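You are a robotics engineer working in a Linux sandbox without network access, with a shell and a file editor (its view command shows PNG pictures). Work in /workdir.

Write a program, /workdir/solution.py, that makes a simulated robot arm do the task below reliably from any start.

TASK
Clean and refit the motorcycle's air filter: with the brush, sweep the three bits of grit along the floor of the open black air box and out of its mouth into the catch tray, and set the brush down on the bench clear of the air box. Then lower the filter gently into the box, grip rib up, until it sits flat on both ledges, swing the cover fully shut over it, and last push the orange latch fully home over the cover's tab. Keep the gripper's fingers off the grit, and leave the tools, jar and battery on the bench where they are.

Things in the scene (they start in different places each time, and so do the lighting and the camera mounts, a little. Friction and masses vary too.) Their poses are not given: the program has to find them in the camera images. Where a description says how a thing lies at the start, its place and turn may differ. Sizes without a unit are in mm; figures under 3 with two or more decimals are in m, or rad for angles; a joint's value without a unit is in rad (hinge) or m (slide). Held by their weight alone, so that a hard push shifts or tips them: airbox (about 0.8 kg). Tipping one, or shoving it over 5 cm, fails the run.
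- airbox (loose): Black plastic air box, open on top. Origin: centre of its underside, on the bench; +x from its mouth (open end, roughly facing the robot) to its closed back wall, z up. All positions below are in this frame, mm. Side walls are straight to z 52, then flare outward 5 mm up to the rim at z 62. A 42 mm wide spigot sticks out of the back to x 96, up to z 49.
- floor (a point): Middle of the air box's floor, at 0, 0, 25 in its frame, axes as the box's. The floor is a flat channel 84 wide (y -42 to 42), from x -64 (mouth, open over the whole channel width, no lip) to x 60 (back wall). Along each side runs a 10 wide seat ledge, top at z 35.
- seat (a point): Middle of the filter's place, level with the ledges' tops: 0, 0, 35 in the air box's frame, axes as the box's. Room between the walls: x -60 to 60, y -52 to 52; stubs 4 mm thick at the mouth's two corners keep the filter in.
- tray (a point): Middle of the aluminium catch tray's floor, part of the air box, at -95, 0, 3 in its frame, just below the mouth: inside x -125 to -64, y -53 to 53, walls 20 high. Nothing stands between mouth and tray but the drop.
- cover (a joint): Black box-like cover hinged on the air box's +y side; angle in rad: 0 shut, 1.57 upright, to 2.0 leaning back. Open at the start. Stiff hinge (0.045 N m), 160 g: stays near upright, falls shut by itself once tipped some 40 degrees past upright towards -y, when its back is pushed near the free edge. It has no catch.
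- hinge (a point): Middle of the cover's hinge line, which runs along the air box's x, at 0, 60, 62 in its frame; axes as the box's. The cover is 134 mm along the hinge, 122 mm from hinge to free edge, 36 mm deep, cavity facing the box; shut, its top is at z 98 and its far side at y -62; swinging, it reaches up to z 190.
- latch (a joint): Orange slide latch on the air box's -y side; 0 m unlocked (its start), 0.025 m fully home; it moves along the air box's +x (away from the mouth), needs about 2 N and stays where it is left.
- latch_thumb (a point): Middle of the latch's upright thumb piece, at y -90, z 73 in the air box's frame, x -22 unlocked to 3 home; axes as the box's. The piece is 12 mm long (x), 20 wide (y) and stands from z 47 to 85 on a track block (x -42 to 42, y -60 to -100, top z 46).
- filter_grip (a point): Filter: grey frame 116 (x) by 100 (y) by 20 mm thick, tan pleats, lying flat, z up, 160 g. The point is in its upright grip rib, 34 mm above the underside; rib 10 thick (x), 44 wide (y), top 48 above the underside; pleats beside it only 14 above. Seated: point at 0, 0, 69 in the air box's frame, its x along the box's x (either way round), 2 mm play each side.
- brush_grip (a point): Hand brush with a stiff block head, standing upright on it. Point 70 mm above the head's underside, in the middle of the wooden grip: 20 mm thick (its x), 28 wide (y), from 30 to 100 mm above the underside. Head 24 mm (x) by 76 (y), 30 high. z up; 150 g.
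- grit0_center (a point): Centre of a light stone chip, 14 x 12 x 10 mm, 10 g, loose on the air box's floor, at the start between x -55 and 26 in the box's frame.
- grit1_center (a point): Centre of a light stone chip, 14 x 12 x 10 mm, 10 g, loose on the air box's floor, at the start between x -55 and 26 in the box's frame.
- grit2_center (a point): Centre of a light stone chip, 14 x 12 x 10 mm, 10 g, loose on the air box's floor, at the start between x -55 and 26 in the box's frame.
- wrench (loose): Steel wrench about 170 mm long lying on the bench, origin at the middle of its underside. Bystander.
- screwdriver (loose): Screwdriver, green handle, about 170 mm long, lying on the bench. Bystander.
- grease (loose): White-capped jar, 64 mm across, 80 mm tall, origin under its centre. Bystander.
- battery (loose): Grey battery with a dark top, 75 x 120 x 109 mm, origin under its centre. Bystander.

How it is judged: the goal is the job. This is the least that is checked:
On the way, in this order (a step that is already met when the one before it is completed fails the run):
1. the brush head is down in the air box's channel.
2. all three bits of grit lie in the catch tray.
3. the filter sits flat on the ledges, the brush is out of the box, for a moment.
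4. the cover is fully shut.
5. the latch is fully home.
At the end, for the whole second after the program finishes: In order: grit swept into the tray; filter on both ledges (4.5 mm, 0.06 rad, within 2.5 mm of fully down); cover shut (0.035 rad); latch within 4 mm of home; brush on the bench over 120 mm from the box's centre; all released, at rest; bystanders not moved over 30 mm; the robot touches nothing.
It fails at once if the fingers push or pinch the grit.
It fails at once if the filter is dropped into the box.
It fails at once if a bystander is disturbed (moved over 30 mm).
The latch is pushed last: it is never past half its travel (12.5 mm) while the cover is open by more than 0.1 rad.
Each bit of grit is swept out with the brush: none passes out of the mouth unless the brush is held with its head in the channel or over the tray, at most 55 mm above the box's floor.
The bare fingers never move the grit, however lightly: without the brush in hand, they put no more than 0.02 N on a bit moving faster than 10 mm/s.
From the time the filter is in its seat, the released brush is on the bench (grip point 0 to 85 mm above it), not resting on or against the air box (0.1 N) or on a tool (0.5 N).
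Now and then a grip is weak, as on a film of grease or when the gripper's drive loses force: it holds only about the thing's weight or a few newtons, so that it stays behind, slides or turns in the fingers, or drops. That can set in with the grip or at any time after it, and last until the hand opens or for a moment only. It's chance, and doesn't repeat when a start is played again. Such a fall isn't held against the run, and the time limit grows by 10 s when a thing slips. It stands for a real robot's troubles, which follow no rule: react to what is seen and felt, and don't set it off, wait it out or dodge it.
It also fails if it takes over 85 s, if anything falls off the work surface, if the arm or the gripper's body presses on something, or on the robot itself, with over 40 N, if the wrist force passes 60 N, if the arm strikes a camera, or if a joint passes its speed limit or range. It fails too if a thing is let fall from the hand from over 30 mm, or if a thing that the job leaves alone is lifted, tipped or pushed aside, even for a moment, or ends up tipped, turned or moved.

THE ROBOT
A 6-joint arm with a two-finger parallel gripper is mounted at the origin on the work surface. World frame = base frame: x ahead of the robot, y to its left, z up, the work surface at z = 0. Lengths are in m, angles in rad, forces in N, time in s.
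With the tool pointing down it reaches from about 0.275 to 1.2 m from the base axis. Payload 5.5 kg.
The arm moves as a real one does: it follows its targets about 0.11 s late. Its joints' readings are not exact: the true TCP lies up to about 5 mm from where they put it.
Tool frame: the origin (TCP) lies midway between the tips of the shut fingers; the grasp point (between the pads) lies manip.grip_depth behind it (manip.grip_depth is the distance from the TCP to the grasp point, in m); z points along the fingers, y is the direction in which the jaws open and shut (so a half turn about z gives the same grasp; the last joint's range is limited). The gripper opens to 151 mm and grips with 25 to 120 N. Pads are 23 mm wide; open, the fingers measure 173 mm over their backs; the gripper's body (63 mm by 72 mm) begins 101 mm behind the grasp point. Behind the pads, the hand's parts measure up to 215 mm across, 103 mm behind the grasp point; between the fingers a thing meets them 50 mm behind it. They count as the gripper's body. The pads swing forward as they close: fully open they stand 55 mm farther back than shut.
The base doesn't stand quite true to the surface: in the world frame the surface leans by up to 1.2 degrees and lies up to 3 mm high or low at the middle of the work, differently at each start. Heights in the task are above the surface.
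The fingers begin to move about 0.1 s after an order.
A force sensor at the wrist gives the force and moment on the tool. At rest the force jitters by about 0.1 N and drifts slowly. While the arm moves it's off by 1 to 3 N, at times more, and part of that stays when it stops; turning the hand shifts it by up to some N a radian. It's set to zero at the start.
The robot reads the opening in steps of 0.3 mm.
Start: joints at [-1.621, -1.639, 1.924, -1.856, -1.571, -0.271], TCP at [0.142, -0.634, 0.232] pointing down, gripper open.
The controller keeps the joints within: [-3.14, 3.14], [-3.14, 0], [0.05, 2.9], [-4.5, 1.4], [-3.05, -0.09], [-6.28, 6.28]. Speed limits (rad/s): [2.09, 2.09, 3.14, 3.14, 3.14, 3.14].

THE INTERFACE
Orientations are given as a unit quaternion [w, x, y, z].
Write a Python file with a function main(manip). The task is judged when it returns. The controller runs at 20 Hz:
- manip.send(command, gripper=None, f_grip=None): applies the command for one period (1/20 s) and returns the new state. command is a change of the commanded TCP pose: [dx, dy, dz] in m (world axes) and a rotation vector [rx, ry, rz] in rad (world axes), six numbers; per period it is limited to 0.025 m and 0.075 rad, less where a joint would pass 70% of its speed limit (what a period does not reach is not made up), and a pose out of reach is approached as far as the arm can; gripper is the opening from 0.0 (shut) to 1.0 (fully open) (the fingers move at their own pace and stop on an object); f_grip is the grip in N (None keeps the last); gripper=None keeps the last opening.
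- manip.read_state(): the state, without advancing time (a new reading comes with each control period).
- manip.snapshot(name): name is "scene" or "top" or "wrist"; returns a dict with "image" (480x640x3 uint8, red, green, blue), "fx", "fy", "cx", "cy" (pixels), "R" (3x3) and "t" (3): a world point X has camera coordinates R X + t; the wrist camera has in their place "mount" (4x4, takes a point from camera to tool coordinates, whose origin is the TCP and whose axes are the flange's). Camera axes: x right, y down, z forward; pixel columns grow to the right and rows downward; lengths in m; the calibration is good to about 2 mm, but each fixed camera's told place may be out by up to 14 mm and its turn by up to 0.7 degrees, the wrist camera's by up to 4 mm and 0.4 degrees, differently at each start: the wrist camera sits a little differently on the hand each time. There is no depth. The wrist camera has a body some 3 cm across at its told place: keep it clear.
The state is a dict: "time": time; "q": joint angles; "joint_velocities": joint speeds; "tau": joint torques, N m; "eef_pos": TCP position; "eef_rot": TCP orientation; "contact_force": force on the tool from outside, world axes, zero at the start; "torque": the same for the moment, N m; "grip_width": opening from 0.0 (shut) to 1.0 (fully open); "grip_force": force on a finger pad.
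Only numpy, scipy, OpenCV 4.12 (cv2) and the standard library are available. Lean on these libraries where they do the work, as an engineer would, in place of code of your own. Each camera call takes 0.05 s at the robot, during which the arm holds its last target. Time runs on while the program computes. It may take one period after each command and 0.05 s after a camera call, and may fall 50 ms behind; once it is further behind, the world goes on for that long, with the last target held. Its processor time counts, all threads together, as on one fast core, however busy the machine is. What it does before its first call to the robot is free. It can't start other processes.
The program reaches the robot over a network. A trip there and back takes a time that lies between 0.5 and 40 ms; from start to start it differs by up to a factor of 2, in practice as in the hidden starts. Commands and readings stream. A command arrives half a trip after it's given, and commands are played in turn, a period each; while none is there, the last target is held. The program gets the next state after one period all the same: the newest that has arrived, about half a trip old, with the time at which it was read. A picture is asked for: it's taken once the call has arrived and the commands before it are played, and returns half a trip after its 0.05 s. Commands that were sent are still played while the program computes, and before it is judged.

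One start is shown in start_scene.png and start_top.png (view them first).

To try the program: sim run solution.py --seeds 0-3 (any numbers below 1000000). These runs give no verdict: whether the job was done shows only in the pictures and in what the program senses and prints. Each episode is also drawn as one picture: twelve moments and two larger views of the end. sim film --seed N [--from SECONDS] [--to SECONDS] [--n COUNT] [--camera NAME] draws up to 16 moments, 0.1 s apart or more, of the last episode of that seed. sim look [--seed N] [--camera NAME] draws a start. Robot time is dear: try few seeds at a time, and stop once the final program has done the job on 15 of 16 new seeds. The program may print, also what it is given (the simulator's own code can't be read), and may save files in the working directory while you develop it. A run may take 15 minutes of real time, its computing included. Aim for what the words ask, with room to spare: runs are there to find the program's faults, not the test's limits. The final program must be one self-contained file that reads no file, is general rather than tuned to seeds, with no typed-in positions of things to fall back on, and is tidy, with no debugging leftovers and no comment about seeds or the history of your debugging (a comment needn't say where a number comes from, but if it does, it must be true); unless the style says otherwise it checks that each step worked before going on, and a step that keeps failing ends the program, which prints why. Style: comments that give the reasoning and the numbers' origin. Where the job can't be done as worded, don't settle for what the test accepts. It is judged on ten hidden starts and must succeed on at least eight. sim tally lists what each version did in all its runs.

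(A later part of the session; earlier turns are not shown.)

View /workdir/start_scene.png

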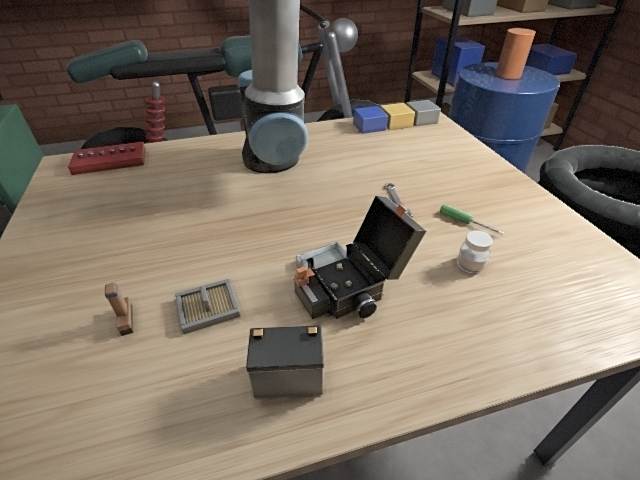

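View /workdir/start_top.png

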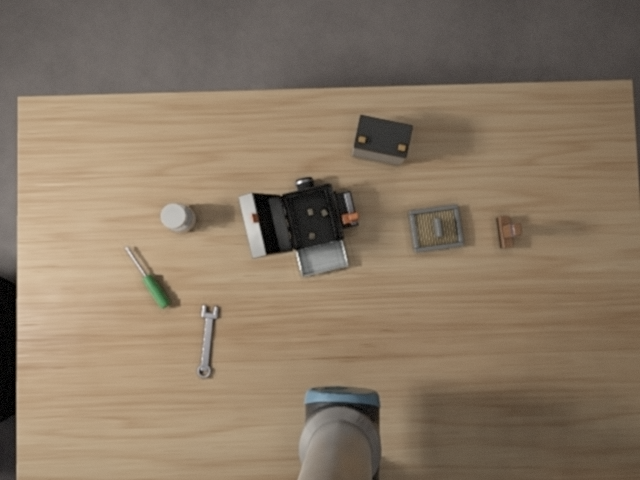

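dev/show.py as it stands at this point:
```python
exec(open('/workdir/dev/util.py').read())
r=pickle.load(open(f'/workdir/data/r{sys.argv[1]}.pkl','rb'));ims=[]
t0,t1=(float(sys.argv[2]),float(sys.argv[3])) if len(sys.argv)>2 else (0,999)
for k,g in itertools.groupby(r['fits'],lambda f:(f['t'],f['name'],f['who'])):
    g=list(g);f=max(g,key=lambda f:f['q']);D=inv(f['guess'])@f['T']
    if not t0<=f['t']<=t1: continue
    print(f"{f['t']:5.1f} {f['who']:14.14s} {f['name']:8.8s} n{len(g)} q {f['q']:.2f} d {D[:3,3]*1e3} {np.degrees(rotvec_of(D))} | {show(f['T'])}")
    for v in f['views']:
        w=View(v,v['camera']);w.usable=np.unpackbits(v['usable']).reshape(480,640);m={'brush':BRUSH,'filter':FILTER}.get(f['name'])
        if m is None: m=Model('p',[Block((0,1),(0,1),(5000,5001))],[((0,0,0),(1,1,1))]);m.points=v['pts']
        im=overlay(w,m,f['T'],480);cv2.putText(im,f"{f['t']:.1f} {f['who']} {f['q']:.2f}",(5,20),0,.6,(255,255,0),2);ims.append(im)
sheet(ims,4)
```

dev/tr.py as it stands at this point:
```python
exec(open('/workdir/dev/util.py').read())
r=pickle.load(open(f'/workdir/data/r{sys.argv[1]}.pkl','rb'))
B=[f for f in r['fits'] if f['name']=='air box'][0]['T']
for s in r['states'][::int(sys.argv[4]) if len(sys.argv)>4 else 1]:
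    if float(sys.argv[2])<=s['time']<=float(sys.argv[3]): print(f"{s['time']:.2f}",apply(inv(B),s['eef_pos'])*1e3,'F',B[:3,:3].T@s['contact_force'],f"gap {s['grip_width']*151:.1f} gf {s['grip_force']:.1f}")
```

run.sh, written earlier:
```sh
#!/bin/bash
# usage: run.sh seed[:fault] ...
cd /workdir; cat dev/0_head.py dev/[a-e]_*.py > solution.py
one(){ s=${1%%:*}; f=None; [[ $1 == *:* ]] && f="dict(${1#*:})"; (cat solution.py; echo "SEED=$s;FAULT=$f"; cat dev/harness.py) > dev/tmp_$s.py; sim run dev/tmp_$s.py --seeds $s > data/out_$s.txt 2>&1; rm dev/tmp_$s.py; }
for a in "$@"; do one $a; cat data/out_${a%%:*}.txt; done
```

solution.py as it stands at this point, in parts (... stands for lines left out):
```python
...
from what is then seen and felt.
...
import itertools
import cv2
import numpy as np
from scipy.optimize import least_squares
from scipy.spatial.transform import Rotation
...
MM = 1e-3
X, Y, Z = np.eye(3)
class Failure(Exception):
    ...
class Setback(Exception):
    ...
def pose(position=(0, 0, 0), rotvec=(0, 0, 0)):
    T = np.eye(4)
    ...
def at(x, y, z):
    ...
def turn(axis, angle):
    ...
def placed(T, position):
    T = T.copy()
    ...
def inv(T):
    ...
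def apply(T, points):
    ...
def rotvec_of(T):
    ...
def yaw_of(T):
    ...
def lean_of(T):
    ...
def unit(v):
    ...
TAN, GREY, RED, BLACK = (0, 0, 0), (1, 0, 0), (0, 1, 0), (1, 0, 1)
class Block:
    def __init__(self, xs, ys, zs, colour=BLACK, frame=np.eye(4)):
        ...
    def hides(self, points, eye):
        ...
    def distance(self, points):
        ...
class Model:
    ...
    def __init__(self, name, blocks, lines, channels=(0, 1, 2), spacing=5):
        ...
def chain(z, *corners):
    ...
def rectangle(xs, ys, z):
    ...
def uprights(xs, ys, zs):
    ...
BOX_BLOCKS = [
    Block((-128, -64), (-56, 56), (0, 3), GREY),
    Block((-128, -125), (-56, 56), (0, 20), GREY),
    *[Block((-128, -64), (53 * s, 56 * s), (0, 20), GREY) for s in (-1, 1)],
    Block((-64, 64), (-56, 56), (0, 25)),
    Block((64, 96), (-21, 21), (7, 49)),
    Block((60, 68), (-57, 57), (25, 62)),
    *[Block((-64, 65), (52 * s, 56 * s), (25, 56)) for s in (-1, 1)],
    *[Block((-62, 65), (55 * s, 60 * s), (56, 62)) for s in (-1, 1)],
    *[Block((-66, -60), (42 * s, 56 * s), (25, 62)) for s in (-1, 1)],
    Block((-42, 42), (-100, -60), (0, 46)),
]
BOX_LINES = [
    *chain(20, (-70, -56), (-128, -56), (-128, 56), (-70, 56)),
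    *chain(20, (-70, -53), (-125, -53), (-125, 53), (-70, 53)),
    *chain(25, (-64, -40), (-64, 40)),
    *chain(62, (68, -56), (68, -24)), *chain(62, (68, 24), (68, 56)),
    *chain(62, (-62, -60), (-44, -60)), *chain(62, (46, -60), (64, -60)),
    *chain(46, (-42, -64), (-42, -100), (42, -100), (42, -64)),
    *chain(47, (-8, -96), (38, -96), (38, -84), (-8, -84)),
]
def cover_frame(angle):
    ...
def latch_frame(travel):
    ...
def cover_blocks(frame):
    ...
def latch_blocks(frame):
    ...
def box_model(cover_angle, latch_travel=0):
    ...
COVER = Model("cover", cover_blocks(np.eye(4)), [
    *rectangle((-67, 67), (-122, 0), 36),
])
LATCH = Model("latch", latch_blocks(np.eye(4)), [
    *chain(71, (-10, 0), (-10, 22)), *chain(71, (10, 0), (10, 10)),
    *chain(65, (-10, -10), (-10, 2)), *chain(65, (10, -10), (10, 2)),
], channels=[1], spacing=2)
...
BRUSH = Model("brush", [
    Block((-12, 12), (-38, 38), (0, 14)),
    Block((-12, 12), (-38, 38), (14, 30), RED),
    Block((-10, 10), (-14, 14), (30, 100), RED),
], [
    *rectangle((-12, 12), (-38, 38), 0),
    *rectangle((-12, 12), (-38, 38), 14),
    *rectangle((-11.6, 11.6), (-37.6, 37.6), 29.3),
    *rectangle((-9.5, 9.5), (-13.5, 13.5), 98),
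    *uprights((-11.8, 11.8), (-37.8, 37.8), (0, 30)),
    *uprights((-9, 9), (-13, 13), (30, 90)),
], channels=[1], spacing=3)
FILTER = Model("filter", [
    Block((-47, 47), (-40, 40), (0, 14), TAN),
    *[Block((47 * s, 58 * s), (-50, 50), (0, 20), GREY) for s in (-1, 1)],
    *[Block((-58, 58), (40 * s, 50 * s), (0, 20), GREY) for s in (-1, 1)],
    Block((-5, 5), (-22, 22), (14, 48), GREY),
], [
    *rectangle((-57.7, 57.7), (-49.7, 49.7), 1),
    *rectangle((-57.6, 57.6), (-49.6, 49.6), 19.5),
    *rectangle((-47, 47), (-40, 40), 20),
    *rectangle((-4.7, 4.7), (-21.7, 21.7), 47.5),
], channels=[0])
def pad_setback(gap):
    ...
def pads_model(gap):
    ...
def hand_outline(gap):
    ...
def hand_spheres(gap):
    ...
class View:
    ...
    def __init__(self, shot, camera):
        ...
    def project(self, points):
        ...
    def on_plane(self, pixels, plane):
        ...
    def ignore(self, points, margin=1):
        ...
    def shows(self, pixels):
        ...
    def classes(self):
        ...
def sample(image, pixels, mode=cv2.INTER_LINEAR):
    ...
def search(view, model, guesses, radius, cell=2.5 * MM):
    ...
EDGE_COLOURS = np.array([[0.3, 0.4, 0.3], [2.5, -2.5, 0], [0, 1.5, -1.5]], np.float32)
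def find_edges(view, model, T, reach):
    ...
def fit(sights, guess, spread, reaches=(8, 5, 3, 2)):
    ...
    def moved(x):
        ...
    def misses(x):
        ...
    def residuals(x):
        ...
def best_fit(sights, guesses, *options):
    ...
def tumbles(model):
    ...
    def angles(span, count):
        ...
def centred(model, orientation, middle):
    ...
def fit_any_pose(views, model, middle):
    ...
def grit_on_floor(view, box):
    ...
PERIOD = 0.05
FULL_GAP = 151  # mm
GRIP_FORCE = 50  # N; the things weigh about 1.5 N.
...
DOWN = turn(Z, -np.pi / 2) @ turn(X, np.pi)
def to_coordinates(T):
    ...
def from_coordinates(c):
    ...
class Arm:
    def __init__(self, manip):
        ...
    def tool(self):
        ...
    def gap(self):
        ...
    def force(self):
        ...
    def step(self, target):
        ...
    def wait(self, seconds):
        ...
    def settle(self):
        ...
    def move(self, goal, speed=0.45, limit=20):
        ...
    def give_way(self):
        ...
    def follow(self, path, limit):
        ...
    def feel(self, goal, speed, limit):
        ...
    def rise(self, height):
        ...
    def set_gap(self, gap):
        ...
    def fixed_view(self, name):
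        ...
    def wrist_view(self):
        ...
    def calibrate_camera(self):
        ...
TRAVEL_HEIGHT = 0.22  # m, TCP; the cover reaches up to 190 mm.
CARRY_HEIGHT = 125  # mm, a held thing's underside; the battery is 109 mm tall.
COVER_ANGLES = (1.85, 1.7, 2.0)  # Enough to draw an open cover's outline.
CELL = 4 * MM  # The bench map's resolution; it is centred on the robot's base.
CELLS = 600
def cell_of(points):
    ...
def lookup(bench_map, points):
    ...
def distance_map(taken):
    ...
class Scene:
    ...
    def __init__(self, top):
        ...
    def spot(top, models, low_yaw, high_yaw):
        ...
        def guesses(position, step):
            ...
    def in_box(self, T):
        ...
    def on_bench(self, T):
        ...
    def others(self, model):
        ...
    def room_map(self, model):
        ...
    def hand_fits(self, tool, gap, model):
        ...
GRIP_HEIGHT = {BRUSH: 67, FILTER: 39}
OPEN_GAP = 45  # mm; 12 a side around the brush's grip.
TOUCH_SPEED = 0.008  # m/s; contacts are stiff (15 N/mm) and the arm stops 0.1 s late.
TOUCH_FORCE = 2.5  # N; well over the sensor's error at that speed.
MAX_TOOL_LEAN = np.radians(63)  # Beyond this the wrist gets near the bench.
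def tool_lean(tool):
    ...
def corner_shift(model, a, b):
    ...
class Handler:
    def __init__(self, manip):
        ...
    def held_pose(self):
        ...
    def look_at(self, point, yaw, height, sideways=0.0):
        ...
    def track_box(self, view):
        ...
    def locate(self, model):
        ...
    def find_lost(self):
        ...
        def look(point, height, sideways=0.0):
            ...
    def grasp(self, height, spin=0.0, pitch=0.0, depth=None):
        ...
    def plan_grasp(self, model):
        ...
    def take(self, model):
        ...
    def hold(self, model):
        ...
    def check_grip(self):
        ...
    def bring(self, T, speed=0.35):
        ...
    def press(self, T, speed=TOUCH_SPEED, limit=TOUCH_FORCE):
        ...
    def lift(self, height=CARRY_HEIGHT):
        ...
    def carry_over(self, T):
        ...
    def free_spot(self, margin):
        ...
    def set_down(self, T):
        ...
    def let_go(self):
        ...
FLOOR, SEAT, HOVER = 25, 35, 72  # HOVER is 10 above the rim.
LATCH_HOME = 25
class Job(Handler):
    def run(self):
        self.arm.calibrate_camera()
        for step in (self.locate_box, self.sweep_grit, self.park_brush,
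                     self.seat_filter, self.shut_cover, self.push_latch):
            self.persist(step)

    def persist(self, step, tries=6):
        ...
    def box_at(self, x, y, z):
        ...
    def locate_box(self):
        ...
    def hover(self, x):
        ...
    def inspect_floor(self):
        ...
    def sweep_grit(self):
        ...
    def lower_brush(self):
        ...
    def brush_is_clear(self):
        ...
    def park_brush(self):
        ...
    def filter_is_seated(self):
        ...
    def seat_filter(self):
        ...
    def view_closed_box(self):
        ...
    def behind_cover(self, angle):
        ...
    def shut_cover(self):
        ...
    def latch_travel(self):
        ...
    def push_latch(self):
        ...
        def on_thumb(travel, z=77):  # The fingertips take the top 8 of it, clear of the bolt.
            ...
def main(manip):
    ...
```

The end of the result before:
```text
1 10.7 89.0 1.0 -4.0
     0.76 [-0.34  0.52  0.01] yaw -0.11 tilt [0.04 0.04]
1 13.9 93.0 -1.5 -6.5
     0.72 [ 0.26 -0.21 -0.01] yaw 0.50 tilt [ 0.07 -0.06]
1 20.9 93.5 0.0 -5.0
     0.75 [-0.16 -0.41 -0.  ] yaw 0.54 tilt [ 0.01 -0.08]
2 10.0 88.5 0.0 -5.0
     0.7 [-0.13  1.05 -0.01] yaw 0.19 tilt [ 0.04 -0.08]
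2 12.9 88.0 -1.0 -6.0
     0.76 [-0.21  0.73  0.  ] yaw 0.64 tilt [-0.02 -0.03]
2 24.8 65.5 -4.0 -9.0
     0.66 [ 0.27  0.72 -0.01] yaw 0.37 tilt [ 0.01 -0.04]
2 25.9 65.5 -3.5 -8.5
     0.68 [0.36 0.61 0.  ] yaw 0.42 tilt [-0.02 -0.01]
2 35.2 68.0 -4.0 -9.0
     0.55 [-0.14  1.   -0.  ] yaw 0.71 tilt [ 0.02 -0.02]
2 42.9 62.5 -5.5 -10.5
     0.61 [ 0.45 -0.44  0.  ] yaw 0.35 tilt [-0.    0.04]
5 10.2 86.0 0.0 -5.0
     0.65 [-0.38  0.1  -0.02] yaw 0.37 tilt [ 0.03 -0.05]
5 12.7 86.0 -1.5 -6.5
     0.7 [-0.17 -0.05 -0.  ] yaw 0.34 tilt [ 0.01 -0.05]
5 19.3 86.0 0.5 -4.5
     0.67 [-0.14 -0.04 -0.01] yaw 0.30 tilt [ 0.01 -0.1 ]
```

```bash
cd /workdir; sed -i 's/^IN_HAND_SPREAD = .*/IN_HAND_SPREAD = 0.7, 1.5, 0.1, 0.002, 0.001, 0.002/' dev/e_job.py; dev/run.sh 2 3; python3 dev/show.py 3; python3 dev/show.py 2;  python3 dev/tr.py 2 14.5 21 3; sim film --seed 2 --from 14 --to 21 --n 12 --camera wrist
```

```text
seed 2: ran (56.58 s, 1.23 s of it while the program computed)
  peaks (forces smoothed over 0.04 s; joint_speed as a share of its limit): {'wrist_N': 15.5, 'joint_speed': 0.5}
  printed:
      4.7 s  locate box: done
     24.6 s  sweep grit: done
     29.6 s  park brush: done
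     42.6 s  seat filter: done
     48.8 s  shut cover: done
     55.1 s  push latch: done
    peaks [(9.1, 13), (21.0, 16), (27.6, 18), (33.9, 12), (40.2, 14), (51.0, 13), (53.7, 11)]
    box moved [ 0.33 -0.12  0.18] 0.1
    end 55.1167
seed 2 drawn, picture: /workdir/pics/film_9_2.png
1 run
seed 3: ran (51.16 s, 0.69 s of it while the program computed)
  peaks (forces smoothed over 0.04 s; joint_speed as a share of its limit): {'wrist_N': 16.16, 'joint_speed': 0.54}
  printed:
      4.5 s  locate box: done
     19.8 s  sweep grit: done
     24.9 s  park brush: done
     37.1 s  seat filter: done
     43.3 s  shut cover: done
     49.7 s  push latch: done
    peaks [(16.3, 13), (22.8, 19), (29.0, 15), (35.0, 16), (45.6, 11), (48.3, 12)]
    box moved [ 0.5  -0.08 -0.21] 0.5
    end 49.7083
seed 3 drawn, picture: /workdir/pics/film_10_3.png
1 run
  1.6 calibrate_came fingerti n4 q 0.97 d [ 1.43  2.17 -3.27] [ 0.01  0.01 -0.02] | [-1.07 -0.33 -3.27] yaw -0.02 tilt [ 0.01 -0.01]
  4.5 locate_box     air box  n3 q 0.99 d [ 1.67  0.6  -0.  ] [ 0.2  -1.16 -0.91] | [646.56 -41.25  -0.  ] yaw 2.53 tilt [-1.15 -0.26]
  6.8 locate         brush    n1 q 0.84 d [-1.21  0.67 -0.89] [ 0.13  0.36 -1.48] | [ 537.22 -162.98   -3.71] yaw -85.22 tilt [-1.24 -0.64]
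 10.7 check_grip     brush    n1 q 0.72 d [-0.95  0.96 -0.02] [ 0.09  0.02 -0.02] | [ 535.54 -162.52  122.32] yaw -85.24 tilt [-1.33 -0.67]
 13.3 check_grip     brush    n1 q 0.78 d [-0.68  0.78 -0.01] [0.01 0.01 0.02] | [688.   -39.74  71.56] yaw 2.57 tilt [-1.12 -0.2 ]
 13.3 track_box      air box  n1 q 0.87 d [ 0.03  0.41 -0.1 ] [-0.01 -0.    0.11] | [646.57 -40.84  -0.1 ] yaw 2.64 tilt [-1.15 -0.25]
 19.8 check_grip     brush    n1 q 0.56 d [-0.69  0.95 -0.02] [ 0.09  0.01 -0.03] | [504.17 -47.63 122.97] yaw 2.59 tilt [-1.14 -0.33]
 19.8 track_box      air box  n1 q 1.00 d [-0.17 -0.82  0.03] [ 0.    0.   -0.14] | [646.44 -41.66  -0.07] yaw 2.50 tilt [-1.15 -0.26]
 20.6 check_grip     brush    n1 q 0.69 d [-0.65  1.   -0.02] [ 0.08  0.01 -0.01] | [444.32 -50.27 120.79] yaw 2.61 tilt [-1.15 -0.25]
 24.9 locate         brush    n1 q 0.83 d [0.47 0.   0.28] [-0.02  0.37 -3.06] | [447.26 -51.23  -3.83] yaw 2.00 tilt [-0.78 -0.22]
 26.5 locate         filter   n1 q 0.91 d [-0.07 -0.55 -1.19] [-0.09 -0.13  0.15] | [ 436.88 -270.25   -6.53] yaw 59.76 tilt [-1.29 -0.32]
 30.4 filter_in_hand filter   n1 q 0.79 d [-1.37 -1.38 -0.02] [-0.   -0.01  0.02] | [ 434.77 -272.6   119.73] yaw 59.77 tilt [-1.29 -0.34]
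 30.4 check_grip     filter   n1 q 0.79 d [-1.37 -1.38 -0.02] [-0.   -0.01  0.02] | [ 434.77 -272.6   119.73] yaw 59.77 tilt [-1.29 -0.34]
 32.5 filter_in_hand filter   n1 q 0.85 d [ 0.23 -1.72  0.01] [ 0.09 -0.   -0.01] | [646.24 -42.13  71.68] yaw 2.48 tilt [-1.09 -0.37]
 32.5 check_grip     filter   n1 q 0.85 d [ 0.23 -1.72  0.01] [ 0.09 -0.   -0.01] | [646.24 -42.13  71.68] yaw 2.48 tilt [-1.09 -0.37]
 32.5 track_box      air box  n1 q 0.84 d [ 0.2   0.54 -0.33] [ 0.   -0.03  0.02] | [646.63 -41.12  -0.4 ] yaw 2.53 tilt [-1.18 -0.26]
 35.0 filter_in_hand filter   n1 q 0.76 d [ 0.13 -0.79  0.  ] [-0.05  0.   -0.01] | [646.18 -40.48  34.4 ] yaw 2.53 tilt [-1.23 -0.1 ]
 35.0 check_grip     filter   n1 q 0.76 d [ 0.13 -0.79  0.  ] [-0.05  0.   -0.01] | [646.18 -40.48  34.4 ] yaw 2.53 tilt [-1.23 -0.1 ]
 37.1 track_box      air box  n1 q 0.96 d [-0.17 -0.13 -0.01] [ 0.   -0.    0.03] | [646.46 -41.26  -0.41] yaw 2.55 tilt [-1.19 -0.26]
 37.1 seat_filter    filter   n1 q 0.95 d [-0.05 -0.3   2.49] [-0.12  0.24  0.07] | [645.65 -41.73  37.07] yaw 2.62 tilt [-0.96 -0.13]
 43.3 track_box      air box  n1 q 0.98 d [0.32 0.12 0.11] [ 0.    0.01 -0.09] | [646.78 -41.12  -0.29] yaw 2.46 tilt [-1.18 -0.27]
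 43.3 shut_cover     cover    n1 q 0.99 d [-0.29  0.   -0.02] [ 0.5  -0.   -0.01] | [642.63  18.52  61.89] yaw 2.45 tilt [-1.16 -0.76]
 43.7 track_box      air box  n1 q 0.97 d [-0.05  0.08  0.03] [-0.   -0.    0.01] | [646.72 -41.05  -0.26] yaw 2.47 tilt [-1.18 -0.27]
 43.7 latch_travel   latch    n6 q 1.00 d [-0.04 -0.   -0.  ] [-0.  0. -0.] | [ 628.6  -131.92   -1.06] yaw 2.47 tilt [-1.18 -0.27]
 49.7 track_box      air box  n1 q 0.91 d [ 0.34 -0.27  0.05] [-0.    0.    0.56] | [647.07 -41.3   -0.2 ] yaw 3.04 tilt [-1.18 -0.27]
 49.7 latch_travel   latch    n6 q 1.00 d [-0.12  0.   -0.  ] [-0. -0. -0.] | [ 654.72 -131.03   -0.46] yaw 3.04 tilt [-1.18 -0.27]
  1.7 calibrate_came fingerti n4 q 0.96 d [-1.59  3.06 -1.58] [-0.02  0.    0.14] | [-4.09  0.56 -1.58] yaw 0.14 tilt [0.   0.02]
  4.7 locate_box     air box  n3 q 0.99 d [0.63 2.81 0.99] [ 0.69 -0.03  0.63] | [614.7    8.04   0.99] yaw -14.27 tilt [-0.2  -0.67]
  6.7 locate         brush    n1 q 0.84 d [-0.04  0.52 -0.3 ] [-0.16  0.15  0.14] | [ 419.27 -393.24   -4.56] yaw 20.93 tilt [-0.12 -0.47]
 10.7 check_grip     brush    n1 q 0.67 d [-0.06  0.85 -0.02] [0.06 0.02 0.01] | [ 418.41 -393.82  120.63] yaw 20.94 tilt [-0.07 -0.53]
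 13.5 check_grip     brush    n1 q 0.85 d [ 0.11  0.62 -0.01] [0.06 0.   0.05] | [659.55  -4.5   72.26] yaw -14.23 tilt [-0.18 -0.67]
 13.5 track_box      air box  n1 q 0.90 d [0.27 0.37 0.13] [ 0.01  0.02 -0.  ] | [615.06   8.33   1.12] yaw -14.27 tilt [-0.18 -0.68]
 24.6 check_grip     brush    n1 q 0.78 d [-0.13  0.92 -0.01] [0.05 0.01 0.01] | [478.79  41.74 126.02] yaw -14.30 tilt [-0.17 -0.67]
 24.6 track_box      air box  n1 q 0.97 d [-0.47 -0.65  0.02] [-0.    0.01 -0.04] | [614.45   7.82   1.14] yaw -14.31 tilt [-0.18 -0.68]
 25.4 check_grip     brush    n1 q 0.74 d [-0.15  0.96 -0.01] [0.06 0.02 0.01] | [420.68  56.6  126.05] yaw -14.30 tilt [-0.18 -0.68]
 29.6 locate         brush    n1 q 0.88 d [-0.71 -0.    0.66] [-0.03 -0.03 -0.15] | [419.99  56.75   1.79] yaw -14.45 tilt [-0.2  -0.64]
 31.3 locate         filter   n1 q 0.93 d [ 1.12 -0.57 -2.36] [-0.12  0.12 -1.01] | [ 553.73 -307.32   -5.06] yaw 38.11 tilt [-0.16 -0.51]
 35.3 filter_in_hand filter   n1 q 0.91 d [-0.14 -1.07  0.03] [ 0.07  0.01 -0.05] | [ 553.85 -309.74  122.37] yaw 38.06 tilt [-0.11 -0.57]
 35.3 check_grip     filter   n1 q 0.91 d [-0.14 -1.07  0.03] [ 0.07  0.01 -0.05] | [ 553.85 -309.74  122.37] yaw 38.06 tilt [-0.11 -0.57]
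 37.5 filter_in_hand filter   n16 q 0.81 d [ 0.   -1.3  10.68] [ 0.56 -0.08  0.03] | [614.03   6.76  74.54] yaw -14.23 tilt [-0.35 -1.14]
 37.5 check_grip     filter   n1 q 0.74 d [ 0.19 -1.11  0.02] [ 0.02  0.   -0.02] | [614.26   6.92  72.88] yaw -14.28 tilt [-0.14 -0.64]
 37.5 track_box      air box  n1 q 0.87 d [ 0.47  0.69 -0.03] [0.01 0.01 0.13] | [615.07   8.37   1.12] yaw -14.18 tilt [-0.17 -0.69]
 40.3 filter_in_hand filter   n16 q 0.82 d [-0.03  2.7   1.86] [ 7.63 -0.13 -0.27] | [614.3    4.35  37.08] yaw -14.42 tilt [0.58 3.1 ]
 40.3 check_grip     filter   n1 q 0.73 d [ 0.14 -0.23  0.01] [ 0.    0.01 -0.08] | [615.58   8.7   35.08] yaw -14.24 tilt [-0.21 -0.65]
 42.6 track_box      air box  n1 q 0.96 d [-0.24 -0.51 -0.03] [ 0.   -0.   -0.07] | [614.72   7.93   1.08] yaw -14.25 tilt [-0.17 -0.69]
 42.6 seat_filter    filter   n1 q 0.91 d [-0.92 -0.26  2.01] [-0.57  0.85  0.25] | [613.65   7.46  38.09] yaw -13.99 tilt [ 0.79 -0.35]
 48.8 track_box      air box  n1 q 0.99 d [0.2  0.27 0.05] [-0.    0.   -0.06] | [614.97   8.15   1.13] yaw -14.31 tilt [-0.17 -0.69]
 48.8 shut_cover     cover    n1 q 0.95 d [-0.06  0.03 -0.04] [ 0.56  0.   -0.01] | [629.56  65.58  63.83] yaw -14.32 tilt [-0.31 -1.24]
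 49.1 track_box      air box  n1 q 0.98 d [-0.2   0.02 -0.01] [-0.   -0.    0.08] | [614.79   8.22   1.12] yaw -14.23 tilt [-0.17 -0.69]
 49.1 latch_travel   latch    n6 q 0.96 d [0.07 0.   0.  ] [-0.  0. -0.] | [571.41 -73.63   0.02] yaw -14.23 tilt [-0.17 -0.69]
 55.1 track_box      air box  n1 q 0.92 d [ 0.29 -0.31  0.04] [-0.   0.   0.1] | [615.     7.84   1.16] yaw -14.13 tilt [-0.17 -0.69]
 55.1 latch_travel   latch    n6 q 1.00 d [-0.05  0.   -0.  ] [-0. -0.  0.] | [595.89 -80.15   0.05] yaw -14.13 tilt [-0.17 -0.69]
14.59 [ 22.04  -0.26 112.09] F [-1.54  0.16 -1.44] gap 18.5 gf 49.7
14.74 [ 18.55  -0.2  111.02] F [-1.17 -0.18 -1.76] gap 18.5 gf 49.7
14.89 [ 17.7   -0.19 110.03] F [-0.6  -0.01 -0.82] gap 18.5 gf 49.7
15.04 [ 17.92  -0.18 101.59] F [-0.44 -0.78 -1.55] gap 18.5 gf 49.7
15.19 [17.7  -0.23 95.65] F [-0.4  -0.11 -2.08] gap 18.5 gf 49.7
15.34 [17.83 -0.21 95.36] F [-0.24 -0.24 -1.43] gap 18.5 gf 49.7
15.49 [17.91 -0.21 93.59] F [-0.47 -0.27 -0.91] gap 18.5 gf 49.7
15.64 [17.87 -0.21 90.06] F [-0.27 -0.31 -1.17] gap 18.5 gf 49.7
15.79 [17.87 -0.22 86.44] F [-0.45 -0.2  -1.05] gap 18.5 gf 49.7
15.94 [17.79 -0.22 83.64] F [-0.17  0.06 -1.52] gap 18.5 gf 49.7
16.09 [17.86 -0.2  83.33] F [-0.37 -0.06 -1.06] gap 18.5 gf 49.7
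16.24 [17.87 -0.22 82.01] F [-0.01 -0.34 -1.38] gap 18.5 gf 49.7
16.39 [17.85 -0.22 80.29] F [-0.14 -0.53 -1.29] gap 18.5 gf 49.7
16.54 [17.86 -0.22 78.58] F [-0.27 -0.61 -1.46] gap 18.5 gf 49.7
16.69 [17.87 -0.22 76.87] F [-0.26 -0.44 -1.49] gap 18.5 gf 49.7
16.84 [17.83 -0.22 75.53] F [-0.32 -0.42 -1.61] gap 18.5 gf 49.7
16.99 [17.68 -0.26 75.45] F [ 0.45 -0.42 -1.4 ] gap 18.5 gf 49.7
17.14 [14.44 -0.24 75.5 ] F [-0.16 -0.03 -1.7 ] gap 18.5 gf 49.7
17.29 [10.34 -0.21 75.58] F [-0.08 -0.02 -1.56] gap 18.5 gf 49.7
17.44 [ 6.2  -0.21 75.65] F [-0.24 -0.34 -2.19] gap 18.5 gf 49.7
17.59 [ 2.24 -0.21 75.88] F [-0.32 -0.12 -2.29] gap 18.5 gf 49.7
17.74 [ 3.26 -0.22 83.86] F [ 0.06 -1.1  -1.39] gap 18.5 gf 49.7
17.89 [ 4.73 -0.17 88.1 ] F [-1.27 -0.33 -2.27] gap 18.5 gf 49.7
18.04 [ 7.48 -0.19 87.98] F [-1.45 -0.98 -1.8 ] gap 18.5 gf 49.7
18.19 [13.08 -0.18 88.51] F [-0.02 -0.69 -1.88] gap 18.5 gf 49.6
18.34 [20.29 -0.18 89.47] F [ 0.65 -0.47 -1.75] gap 18.5 gf 49.6
18.49 [27.92 -0.21 90.62] F [ 0.19  0.34 -1.95] gap 18.5 gf 49.6
18.64 [34.86 -0.24 91.58] F [ 0.55  0.28 -1.08] gap 18.5 gf 49.6
18.79 [40.09 -0.28 92.21] F [ 0.89  0.36 -1.16] gap 18.5 gf 49.6
18.94 [42.93 -0.31 92.59] F [ 0.92  0.06 -1.73] gap 18.5 gf 49.6
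19.09 [43.18 -0.25 92.45] F [-0.08 -0.48 -1.92] gap 18.5 gf 49.6
19.24 [43.03 -0.22 92.45] F [-0.28 -0.43 -1.58] gap 18.5 gf 49.6
19.39 [43.09 -0.21 90.66] F [-0.08 -0.05 -1.8 ] gap 18.5 gf 49.6
19.54 [42.98 -0.21 87.25] F [-0.08  0.03 -2.25] gap 18.5 gf 49.6
19.69 [42.95 -0.22 86.44] F [-0.2  -0.38 -1.78] gap 18.5 gf 49.6
19.84 [43.03 -0.22 85.71] F [-0.11 -0.49 -1.52] gap 18.5 gf 49.6
19.99 [43.01 -0.22 84.23] F [-0.08 -0.33 -1.74] gap 18.5 gf 49.6
20.14 [43.   -0.21 82.72] F [ 0.11 -0.02 -1.65] gap 18.5 gf 49.6
20.29 [43.01 -0.21 81.23] F [-0.13 -0.51 -1.66] gap 18.5 gf 49.6
20.44 [43.01 -0.22 79.73] F [-0.1  -0.21 -1.39] gap 18.5 gf 49.6
20.59 [43.   -0.21 78.23] F [-0.03 -0.36 -1.65] gap 18.5 gf 49.6
20.74 [43.01 -0.22 76.73] F [-0.13 -0.22 -1.46] gap 18.5 gf 49.6
20.89 [43.   -0.22 75.22] F [-0.15 -0.45 -1.67] gap 18.5 gf 49.6
picture: /workdir/pics/part_2_2.png
```

View /workdir/pics/part_2_2.png

View /workdir/pics/film_9_2.png

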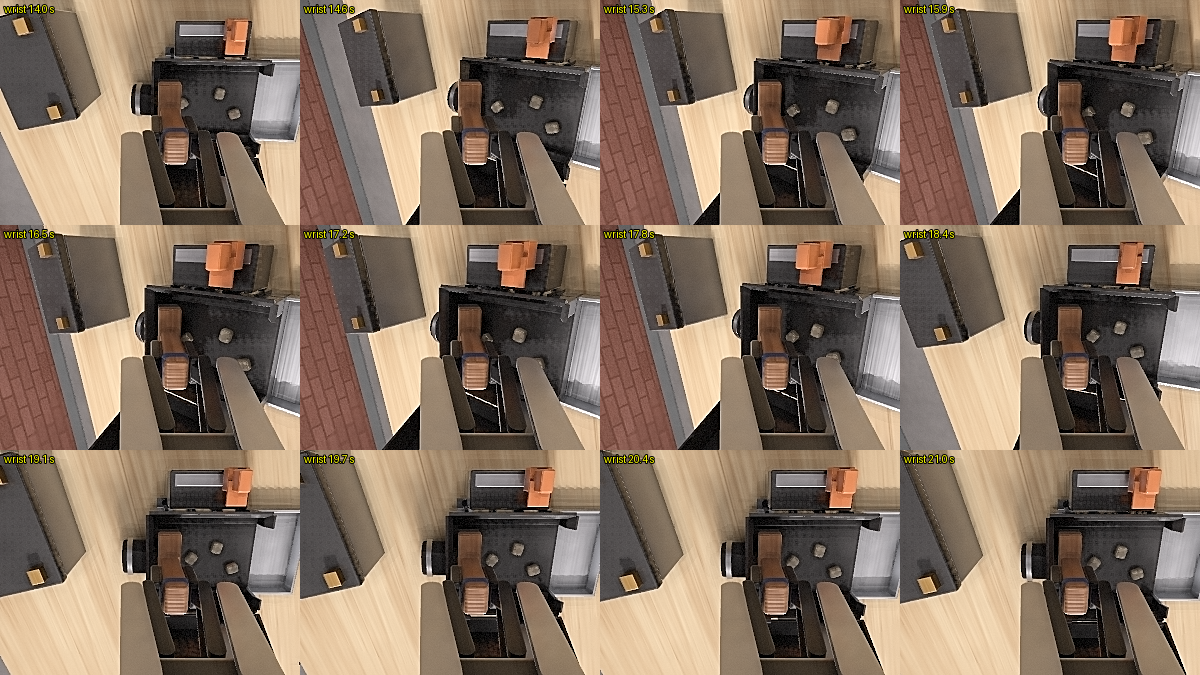

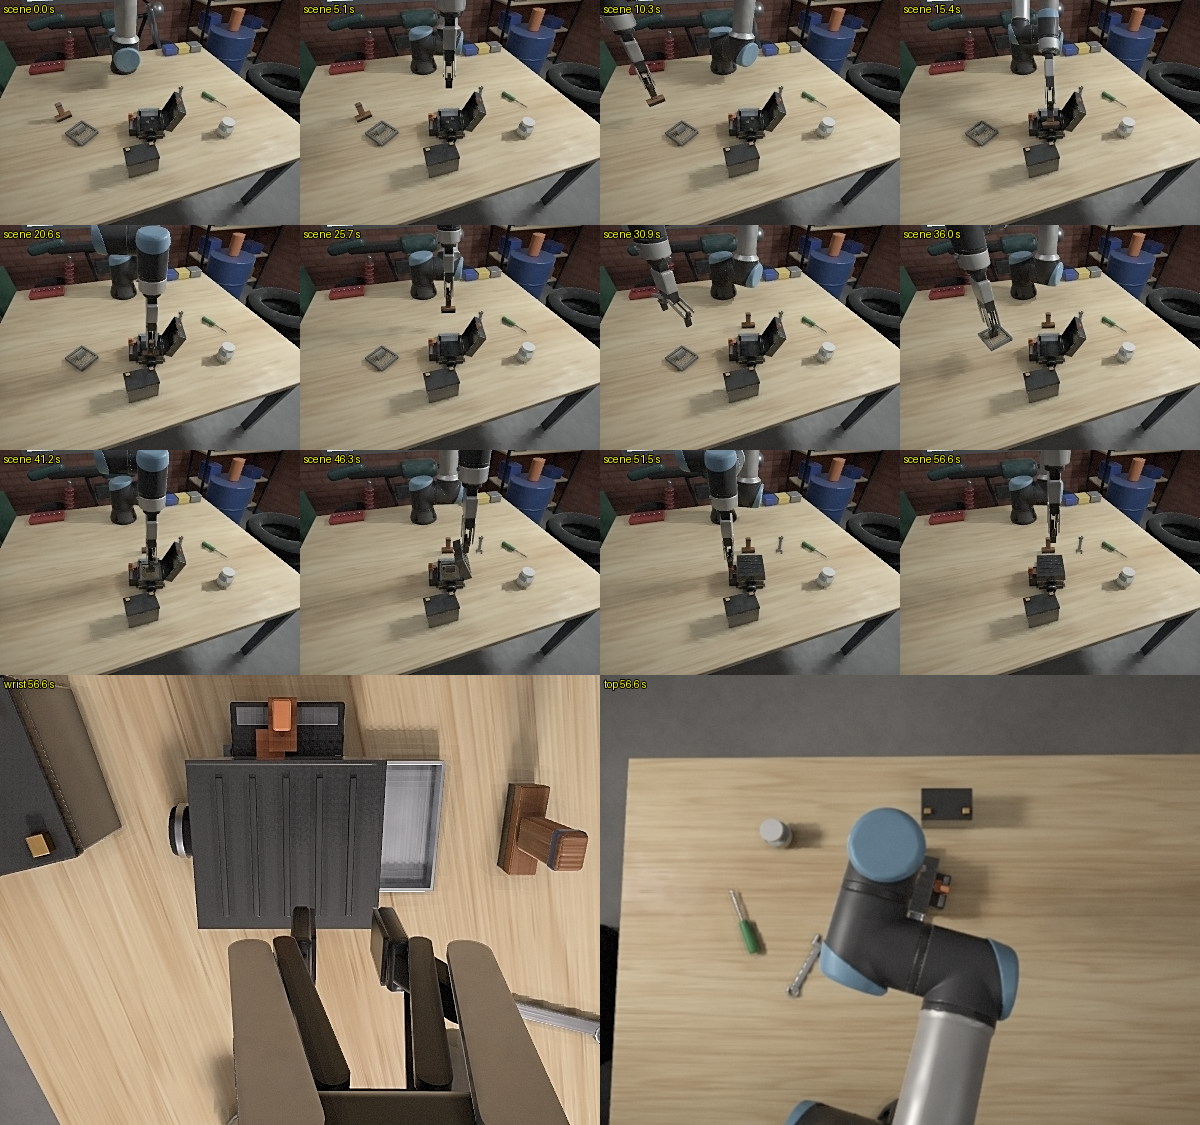

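```bash
cd /workdir; python3 - <<'E'
exec(open('dev/ed.py').read())
rep(J,'''            self.persist(step)
''','''            self.persist(step)
        self.arm.move(self.box_at(-110, 30, 240) @ DOWN)  # Draw back from the work.
''')
E
dev/run.sh 4:gap=18.5,after=2.0 6:gap=18.5,after=2.9 7:gap=7.7,after=2.6; for s in 4 6 7; do python3 dev/show.py $s | grep -v track_box; done
```

```text
seed 4: ran (84.08 s, 1.97 s of it while the program computed)
  peaks (forces smoothed over 0.04 s; joint_speed as a share of its limit): {'wrist_N': 15.81, 'joint_speed': 0.52}
  printed:
      5.0 s  locate box: done
     11.7 s  sweep grit: the grip went weak
     12.4 s  sweep grit: it slipped out of the fingers
     51.0 s  sweep grit: done
     56.2 s  park brush: done
     69.5 s  seat filter: done
     75.6 s  shut cover: done
     82.2 s  push latch: done
    peaks [(34.8, 20), (47.4, 17), (54.2, 9), (60.7, 23), (78.1, 16), (80.8, 11)]
    box moved [0.36 0.04 0.22] 0.4
    end 82.7417
seed 4 drawn, picture: /workdir/pics/film_11_4.png
1 run
seed 6: ran (79.72 s, 1.09 s of it while the program computed)
  peaks (forces smoothed over 0.04 s; joint_speed as a share of its limit): {'wrist_N': 33.44, 'joint_speed': 0.4}
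  printed:
      4.7 s  locate box: done
     11.1 s  sweep grit: the grip went weak
     16.5 s  sweep grit: the grip went weak
     28.8 s  sweep grit: the brush did not meet the floor where it should
     47.1 s  sweep grit: done
     51.7 s  park brush: done
     65.5 s  seat filter: done
     71.6 s  shut cover: done
     77.9 s  push latch: done
    peaks [(8.0, 15), (11.7, 37), (15.9, 9), (22.4, 12), (33.5, 11), (43.5, 16), (49.7, 15), (56.5, 10), (63.1, 13), (73.9, 12), (76.4, 10)]
    box moved [ 0.41 -0.12  0.09] 0.1
    end 78.3917
seed 6 drawn, picture: /workdir/pics/film_12_6.png
1 run
seed 7: ran (51.88 s, 3.86 s of it while the program computed)
  peaks (forces smoothed over 0.04 s; joint_speed as a share of its limit): {'wrist_N': 12.71, 'joint_speed': 0.57}
  printed:
      4.8 s  locate box: done
     19.6 s  sweep grit: done
     25.1 s  park brush: done
     32.7 s  seat filter: the grip went weak
     33.2 s  seat filter: it slipped out of the fingers
     36.9 s  seat filter: the fallen filter cannot be made out
     41.2 s  seat filter: the fallen filter cannot be made out
     45.5 s  seat filter: the fallen filter cannot be made out
     49.7 s  seat filter: the fallen filter cannot be made out
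    Stopped: seat filter failed 6 times, last because the fallen filter cannot be made out.
    peaks [(9.2, 14), (16.0, 14), (23.1, 14), (29.9, 17)]
    box moved [-0.09 -0.12  0.08] 0.0
    end 49.725
seed 7 drawn, picture: /workdir/pics/film_13_7.png
1 run
  1.7 calibrate_came fingerti n4 q 0.96 d [1.82 2.25 1.51] [ 0.03 -0.02 -0.25] | [-0.68 -0.25  1.51] yaw -0.25 tilt [-0.02 -0.03]
  5.0 locate_box     air box  n3 q 1.00 d [0.82 1.06 4.7 ] [0.17 0.07 0.24] | [555.73 115.77   4.7 ] yaw -14.65 tilt [ 0.02 -0.18]
  7.1 locate         brush    n1 q 0.83 d [-0.42  1.46  0.06] [-0.08 -0.62  1.3 ] | [ 599.42 -382.21    3.19] yaw -73.28 tilt [-0.07  0.43]
 11.1 check_grip     brush    n1 q 0.72 d [-0.46  0.28 -0.01] [-0.02  0.02  0.02] | [ 599.56 -382.05  128.19] yaw -73.26 tilt [-0.04  0.42]
 16.2 fit_any_pose   brush    n12 q 0.78 d [-12.82  -8.29   0.34] [-12.2   20.73  -1.79] | [ 625.37 -346.9    16.61] yaw -167.99 tilt [ 28.3 -49.8]
 23.0 check_grip     brush    n1 q 0.28 d [ 1.81  0.13 -0.01] [ 0.    0.01 -0.01] | [ 625.48 -347.41  144.97] yaw 12.50 tilt [ 28.31 -49.8 ]
 26.0 check_grip     brush    n1 q 0.36 d [-0.88  0.32  0.02] [ 0.01 -0.01  0.  ] | [ 651.12 -392.99  127.7 ] yaw 119.68 tilt [ 0.07 -0.23]
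 32.4 locate         brush    n1 q 0.75 d [ 0.4   1.53 -1.18] [ 0.05 -1.08 -2.1 ] | [ 661.21 -406.9     1.85] yaw -62.43 tilt [-0.54  0.74]
 36.4 check_grip     brush    n1 q 0.75 d [-0.62  0.18 -0.  ] [-0.06  0.02 -0.  ] | [ 661.15 -406.7   128.71] yaw -62.43 tilt [-0.48  0.75]
 39.5 check_grip     brush    n1 q 0.74 d [-0.67  0.32  0.02] [-0.08 -0.01  0.03] | [600.67 103.9   75.46] yaw -14.62 tilt [ 0.03 -0.15]
 51.0 check_grip     brush    n1 q 0.71 d [-0.66  0.69  0.01] [-0.05  0.    0.02] | [420.64 151.48 130.25] yaw -14.64 tilt [ 0.01 -0.2 ]
 51.9 check_grip     brush    n1 q 0.67 d [-0.73  0.64  0.01] [-0.06  0.01  0.02] | [357.32 147.27 129.91] yaw -14.65 tilt [ 0.04 -0.17]
 56.2 locate         brush    n1 q 0.78 d [-0.39  0.46  1.35] [ 0.01  0.12 -2.59] | [358.06 146.32   6.36] yaw -14.78 tilt [ 0.14 -0.21]
 58.0 locate         filter   n1 q 0.91 d [ 0.01 -0.84 -1.33] [-0.08  0.17 -1.97] | [ 587.05 -217.35    2.51] yaw -69.50 tilt [ 0.16 -0.31]
 62.1 filter_in_hand filter   n1 q 0.93 d [ 0.63 -0.81 -0.01] [ 0.06  0.   -0.01] | [ 586.46 -218.54  128.9 ] yaw -69.52 tilt [ 0.12 -0.33]
 62.1 check_grip     filter   n1 q 0.93 d [ 0.63 -0.81 -0.01] [ 0.06  0.   -0.01] | [ 586.46 -218.54  128.9 ] yaw -69.52 tilt [ 0.12 -0.33]
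 64.4 filter_in_hand filter   n1 q 0.76 d [ 0.77 -0.82  0.01] [-0.    0.   -0.01] | [555.49 115.48  76.6 ] yaw -14.65 tilt [ 0.08 -0.12]
 64.4 check_grip     filter   n1 q 0.76 d [ 0.77 -0.82  0.01] [-0.    0.   -0.01] | [555.49 115.48  76.6 ] yaw -14.65 tilt [ 0.08 -0.12]
 67.2 filter_in_hand filter   n16 q 0.74 d [ 0.99 -2.93  3.61] [-0.07 -0.02 -0.17] | [558.31 124.02  23.44] yaw -14.80 tilt [ -2.89 -11.1 ]
 67.2 check_grip     filter   n1 q 0.70 d [-0.59  0.38 -0.  ] [-0.03  0.   -0.04] | [554.93 117.26  37.32] yaw -14.67 tilt [-0.   -0.13]
 69.5 seat_filter    filter   n1 q 0.87 d [-0.86 -0.11 -0.36] [-0.54 -0.58 -0.22] | [554.82 115.8   39.34] yaw -14.84 tilt [-0.4   0.49]
 75.6 shut_cover     cover    n1 q 0.85 d [ 0.16  0.04 -0.04] [0.03 0.01 0.02] | [571.41 173.74  66.88] yaw -14.70 tilt [ 0.02 -0.2 ]
 76.1 latch_travel   latch    n6 q 1.00 d [ 0.22  0.   -0.  ] [-0.  0. -0.] | [512.06  34.38   4.64] yaw -14.63 tilt [ 0.03 -0.17]
 82.2 latch_travel   latch    n6 q 1.00 d [0.13 0.   0.  ] [-0. -0.  0.] | [536.99  27.71   4.66] yaw -14.23 tilt [ 0.03 -0.17]
  1.7 calibrate_came fingerti n4 q 0.96 d [ 1.25 -1.69 -4.66] [ 0.02  0.03 -0.08] | [-1.25  0.81 -4.66] yaw -0.08 tilt [ 0.03 -0.02]
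  4.7 locate_box     air box  n3 q 1.00 d [0.02 2.27 2.39] [0.3  0.37 1.22] | [695.92 -61.38   2.39] yaw -4.51 tilt [ 0.34 -0.33]
  5.7 locate         brush    n1 q 0.81 d [-0.19  1.76  0.01] [ 0.06  0.41 -1.23] | [ 572.4  -177.41    2.46] yaw -18.67 tilt [ 0.71 -0.51]
  9.6 check_grip     brush    n1 q 0.66 d [-0.61  0.56 -0.01] [ 0.03  0.03 -0.01] | [ 572.79 -177.44  127.54] yaw -18.68 tilt [ 0.72 -0.54]
 11.8 check_grip     brush    n1 q 0.79 d [-1.    0.52 -0.  ] [0.04 0.02 0.01] | [740.01 -65.31  25.84] yaw -4.48 tilt [ 0.18 -0.29]
 13.6 locate         brush    n1 q 0.72 d [-1.6   0.95  1.22] [ 0.05  0.46 -3.96] | [739.29 -65.88  26.6 ] yaw -3.53 tilt [ 0.69 -0.38]
 20.0 locate         brush    n1 q 0.74 d [-2.27  1.02  1.76] [-0.02  0.43 -0.72] | [738.59 -63.93  20.89] yaw -2.78 tilt [ 0.78 -0.32]
 23.9 check_grip     brush    n1 q 0.84 d [-0.79  0.59  0.03] [-0.14 -0.01  0.02] | [738.41 -63.89 126.69] yaw -2.75 tilt [ 0.78 -0.19]
 24.6 check_grip     brush    n1 q 0.83 d [-0.85  0.42  0.02] [-0.11  0.    0.  ] | [738.93 -65.29  73.88] yaw -4.53 tilt [ 0.38 -0.37]
 29.5 check_grip     brush    n1 q 0.80 d [-0.94  0.82  0.02] [-0.07  0.01 -0.01] | [ 793.15 -149.52  126.5 ] yaw -4.60 tilt [ 0.38 -0.38]
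 35.5 locate         brush    n1 q 0.88 d [-0.55  0.74  0.37] [ 0.09  0.13 -0.89] | [ 793.44 -151.52    1.68] yaw -5.46 tilt [ 0.48 -0.43]
 39.4 check_grip     brush    n1 q 0.71 d [-0.29  0.51 -0.02] [ 0.08  0.03 -0.01] | [ 793.99 -151.7   126.3 ] yaw -5.47 tilt [ 0.49 -0.51]
 40.6 check_grip     brush    n1 q 0.85 d [-0.21  0.37 -0.01] [0.06 0.   0.03] | [739.49 -65.13  73.89] yaw -4.53 tilt [ 0.36 -0.33]
 47.1 check_grip     brush    n1 q 0.66 d [-0.18  0.52 -0.03] [ 0.1   0.02 -0.  ] | [557.6  -50.58 128.35] yaw -4.63 tilt [ 0.38 -0.37]
 47.9 check_grip     brush    n1 q 0.66 d [-0.35  0.47 -0.02] [ 0.07  0.04 -0.04] | [497.66 -45.81 128.75] yaw -4.67 tilt [ 0.39 -0.3 ]
 51.7 locate         brush    n1 q 0.87 d [-0.66  1.7  -0.26] [ 0.1  -0.19 -0.43] | [497.84 -45.04   3.53] yaw -5.06 tilt [ 0.17 -0.41]
 53.9 locate         filter   n1 q 0.89 d [-0.63 -0.85 -0.94] [-0.09  0.02 -0.  ] | [ 535.08 -413.94    0.47] yaw -88.33 tilt [ 0.45 -0.35]
 57.9 filter_in_hand filter   n1 q 0.78 d [ 0.46 -0.94  0.04] [0.06 0.   0.05] | [ 534.95 -415.11  126.43] yaw -88.28 tilt [ 0.39 -0.35]
 57.9 check_grip     filter   n1 q 0.78 d [ 0.46 -0.94  0.04] [0.06 0.   0.05] | [ 534.95 -415.11  126.43] yaw -88.28 tilt [ 0.39 -0.35]
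 60.4 filter_in_hand filter   n1 q 0.85 d [ 0.53 -0.99  0.04] [ 0.03  0.   -0.05] | [695.9  -62.27  74.05] yaw -4.74 tilt [ 0.43 -0.31]
 60.4 check_grip     filter   n1 q 0.85 d [ 0.53 -0.99  0.04] [ 0.03  0.   -0.05] | [695.9  -62.27  74.05] yaw -4.74 tilt [ 0.43 -0.31]
 63.1 filter_in_hand filter   n16 q 0.81 d [ 1.71 -2.94  3.72] [ 0.24 -0.05 -0.25] | [698.25 -52.89  21.11] yaw -4.78 tilt [ -0.64 -11.86]
 63.1 check_grip     filter   n1 q 0.73 d [0.19 0.08 0.02] [ 0.    0.   -0.05] | [696.22 -60.44  34.91] yaw -4.57 tilt [ 0.34 -0.3 ]
 65.5 seat_filter    filter   n1 q 0.96 d [-0.63 -0.17  0.35] [-0.52 -0.66 -0.17] | [695.67 -61.87  37.63] yaw -4.77 tilt [-0.25  0.24]
 71.6 shut_cover     cover    n1 q 0.86 d [ 0.27  0.03 -0.04] [0.49 0.01 0.  ] | [701.73  -1.93  64.62] yaw -4.57 tilt [ 0.34 -0.82]
 71.9 latch_travel   latch    n6 q 1.00 d [ 0.31 -0.   -0.  ] [-0.  0. -0.] | [ 667.36 -149.42    2.11] yaw -4.62 tilt [ 0.38 -0.33]
 77.9 latch_travel   latch    n6 q 1.00 d [ 0.23 -0.   -0.  ] [-0.  0. -0.] | [ 692.62 -151.52    1.99] yaw -4.41 tilt [ 0.39 -0.33]
  1.6 calibrate_came fingerti n4 q 0.93 d [-3.7  -3.57 -3.89] [ 0.02 -0.05 -0.23] | [-1.2  -1.07 -3.89] yaw -0.23 tilt [-0.05 -0.02]
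  4.8 locate_box     air box  n3 q 0.99 d [-0.27  4.03  2.86] [ 1.06 -0.4   0.6 ] | [553.89  97.14   2.86] yaw -9.72 tilt [-0.58 -0.98]
  6.8 locate         brush    n1 q 0.81 d [ 0.09  0.72 -1.  ] [-0.13 -0.26  0.46] | [ 637.55 -240.81   -3.08] yaw -76.56 tilt [-0.51 -0.69]
 10.7 check_grip     brush    n1 q 0.59 d [-0.53 -0.13 -0.02] [ 0.09  0.02 -0.02] | [ 636.03 -242.45  122.97] yaw -76.58 tilt [-0.6  -0.73]
 13.0 check_grip     brush    n1 q 0.85 d [-0.55 -0.35 -0.01] [ 0.06  0.02 -0.03] | [595.25  88.5   74.43] yaw -9.74 tilt [-0.55 -0.95]
 19.6 check_grip     brush    n1 q 0.69 d [-0.46  0.07 -0.02] [ 0.08  0.02 -0.03] | [415.24 119.11 127.33] yaw -9.65 tilt [-0.58 -1.  ]
 20.8 check_grip     brush    n1 q 0.61 d [-0.35  0.06 -0.01] [ 0.04  0.03 -0.01] | [388.32 -38.61 123.81] yaw -9.65 tilt [-0.55 -0.96]
 25.1 locate         brush    n1 q 0.75 d [-0.23  1.69 -0.79] [ 0.33  0.14 -3.31] | [389.31 -36.19  -1.77] yaw -10.51 tilt [-0.49 -1.34]
 27.4 locate         filter   n1 q 0.94 d [-0.38 -0.52 -1.02] [-0.1   0.    1.19] | [ 461.29 -334.78   -6.39] yaw 76.66 tilt [-0.67 -0.96]
 31.4 filter_in_hand filter   n1 q 0.86 d [-1.33 -1.58  0.01] [ 0.07 -0.    0.03] | [ 461.19 -338.48  119.5 ] yaw 76.69 tilt [-0.59 -0.99]
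 31.4 check_grip     filter   n1 q 0.86 d [-1.33 -1.58  0.01] [ 0.07 -0.    0.03] | [ 461.19 -338.48  119.5 ] yaw 76.69 tilt [-0.59 -0.99]
 36.9 fit_any_pose   filter   n12 q 0.35 d [0.63 0.96 2.33] [-4.65  4.16 -2.84] | [ 779.03 -134.88   59.96] yaw -110.99 tilt [-41.74  12.67]
 41.2 fit_any_pose   filter   n12 q 0.34 d [0.61 1.36 2.61] [-4.64  4.11 -2.81] | [ 779.08 -134.88   60.46] yaw -111.01 tilt [-41.73  12.72]
 45.5 fit_any_pose   filter   n12 q 0.34 d [-10.9 -13.9  -3.5] [-6.06 18.66 -5.96] | [ 774.7  -135.46   64.53] yaw -111.36 tilt [-36.8   15.22]
 49.7 fit_any_pose   filter   n12 q 0.34 d [0.64 1.41 2.72] [-4.66  4.13 -2.84] | [ 779.01 -134.88   60.56] yaw -111.02 tilt [-41.72  12.7 ]
```

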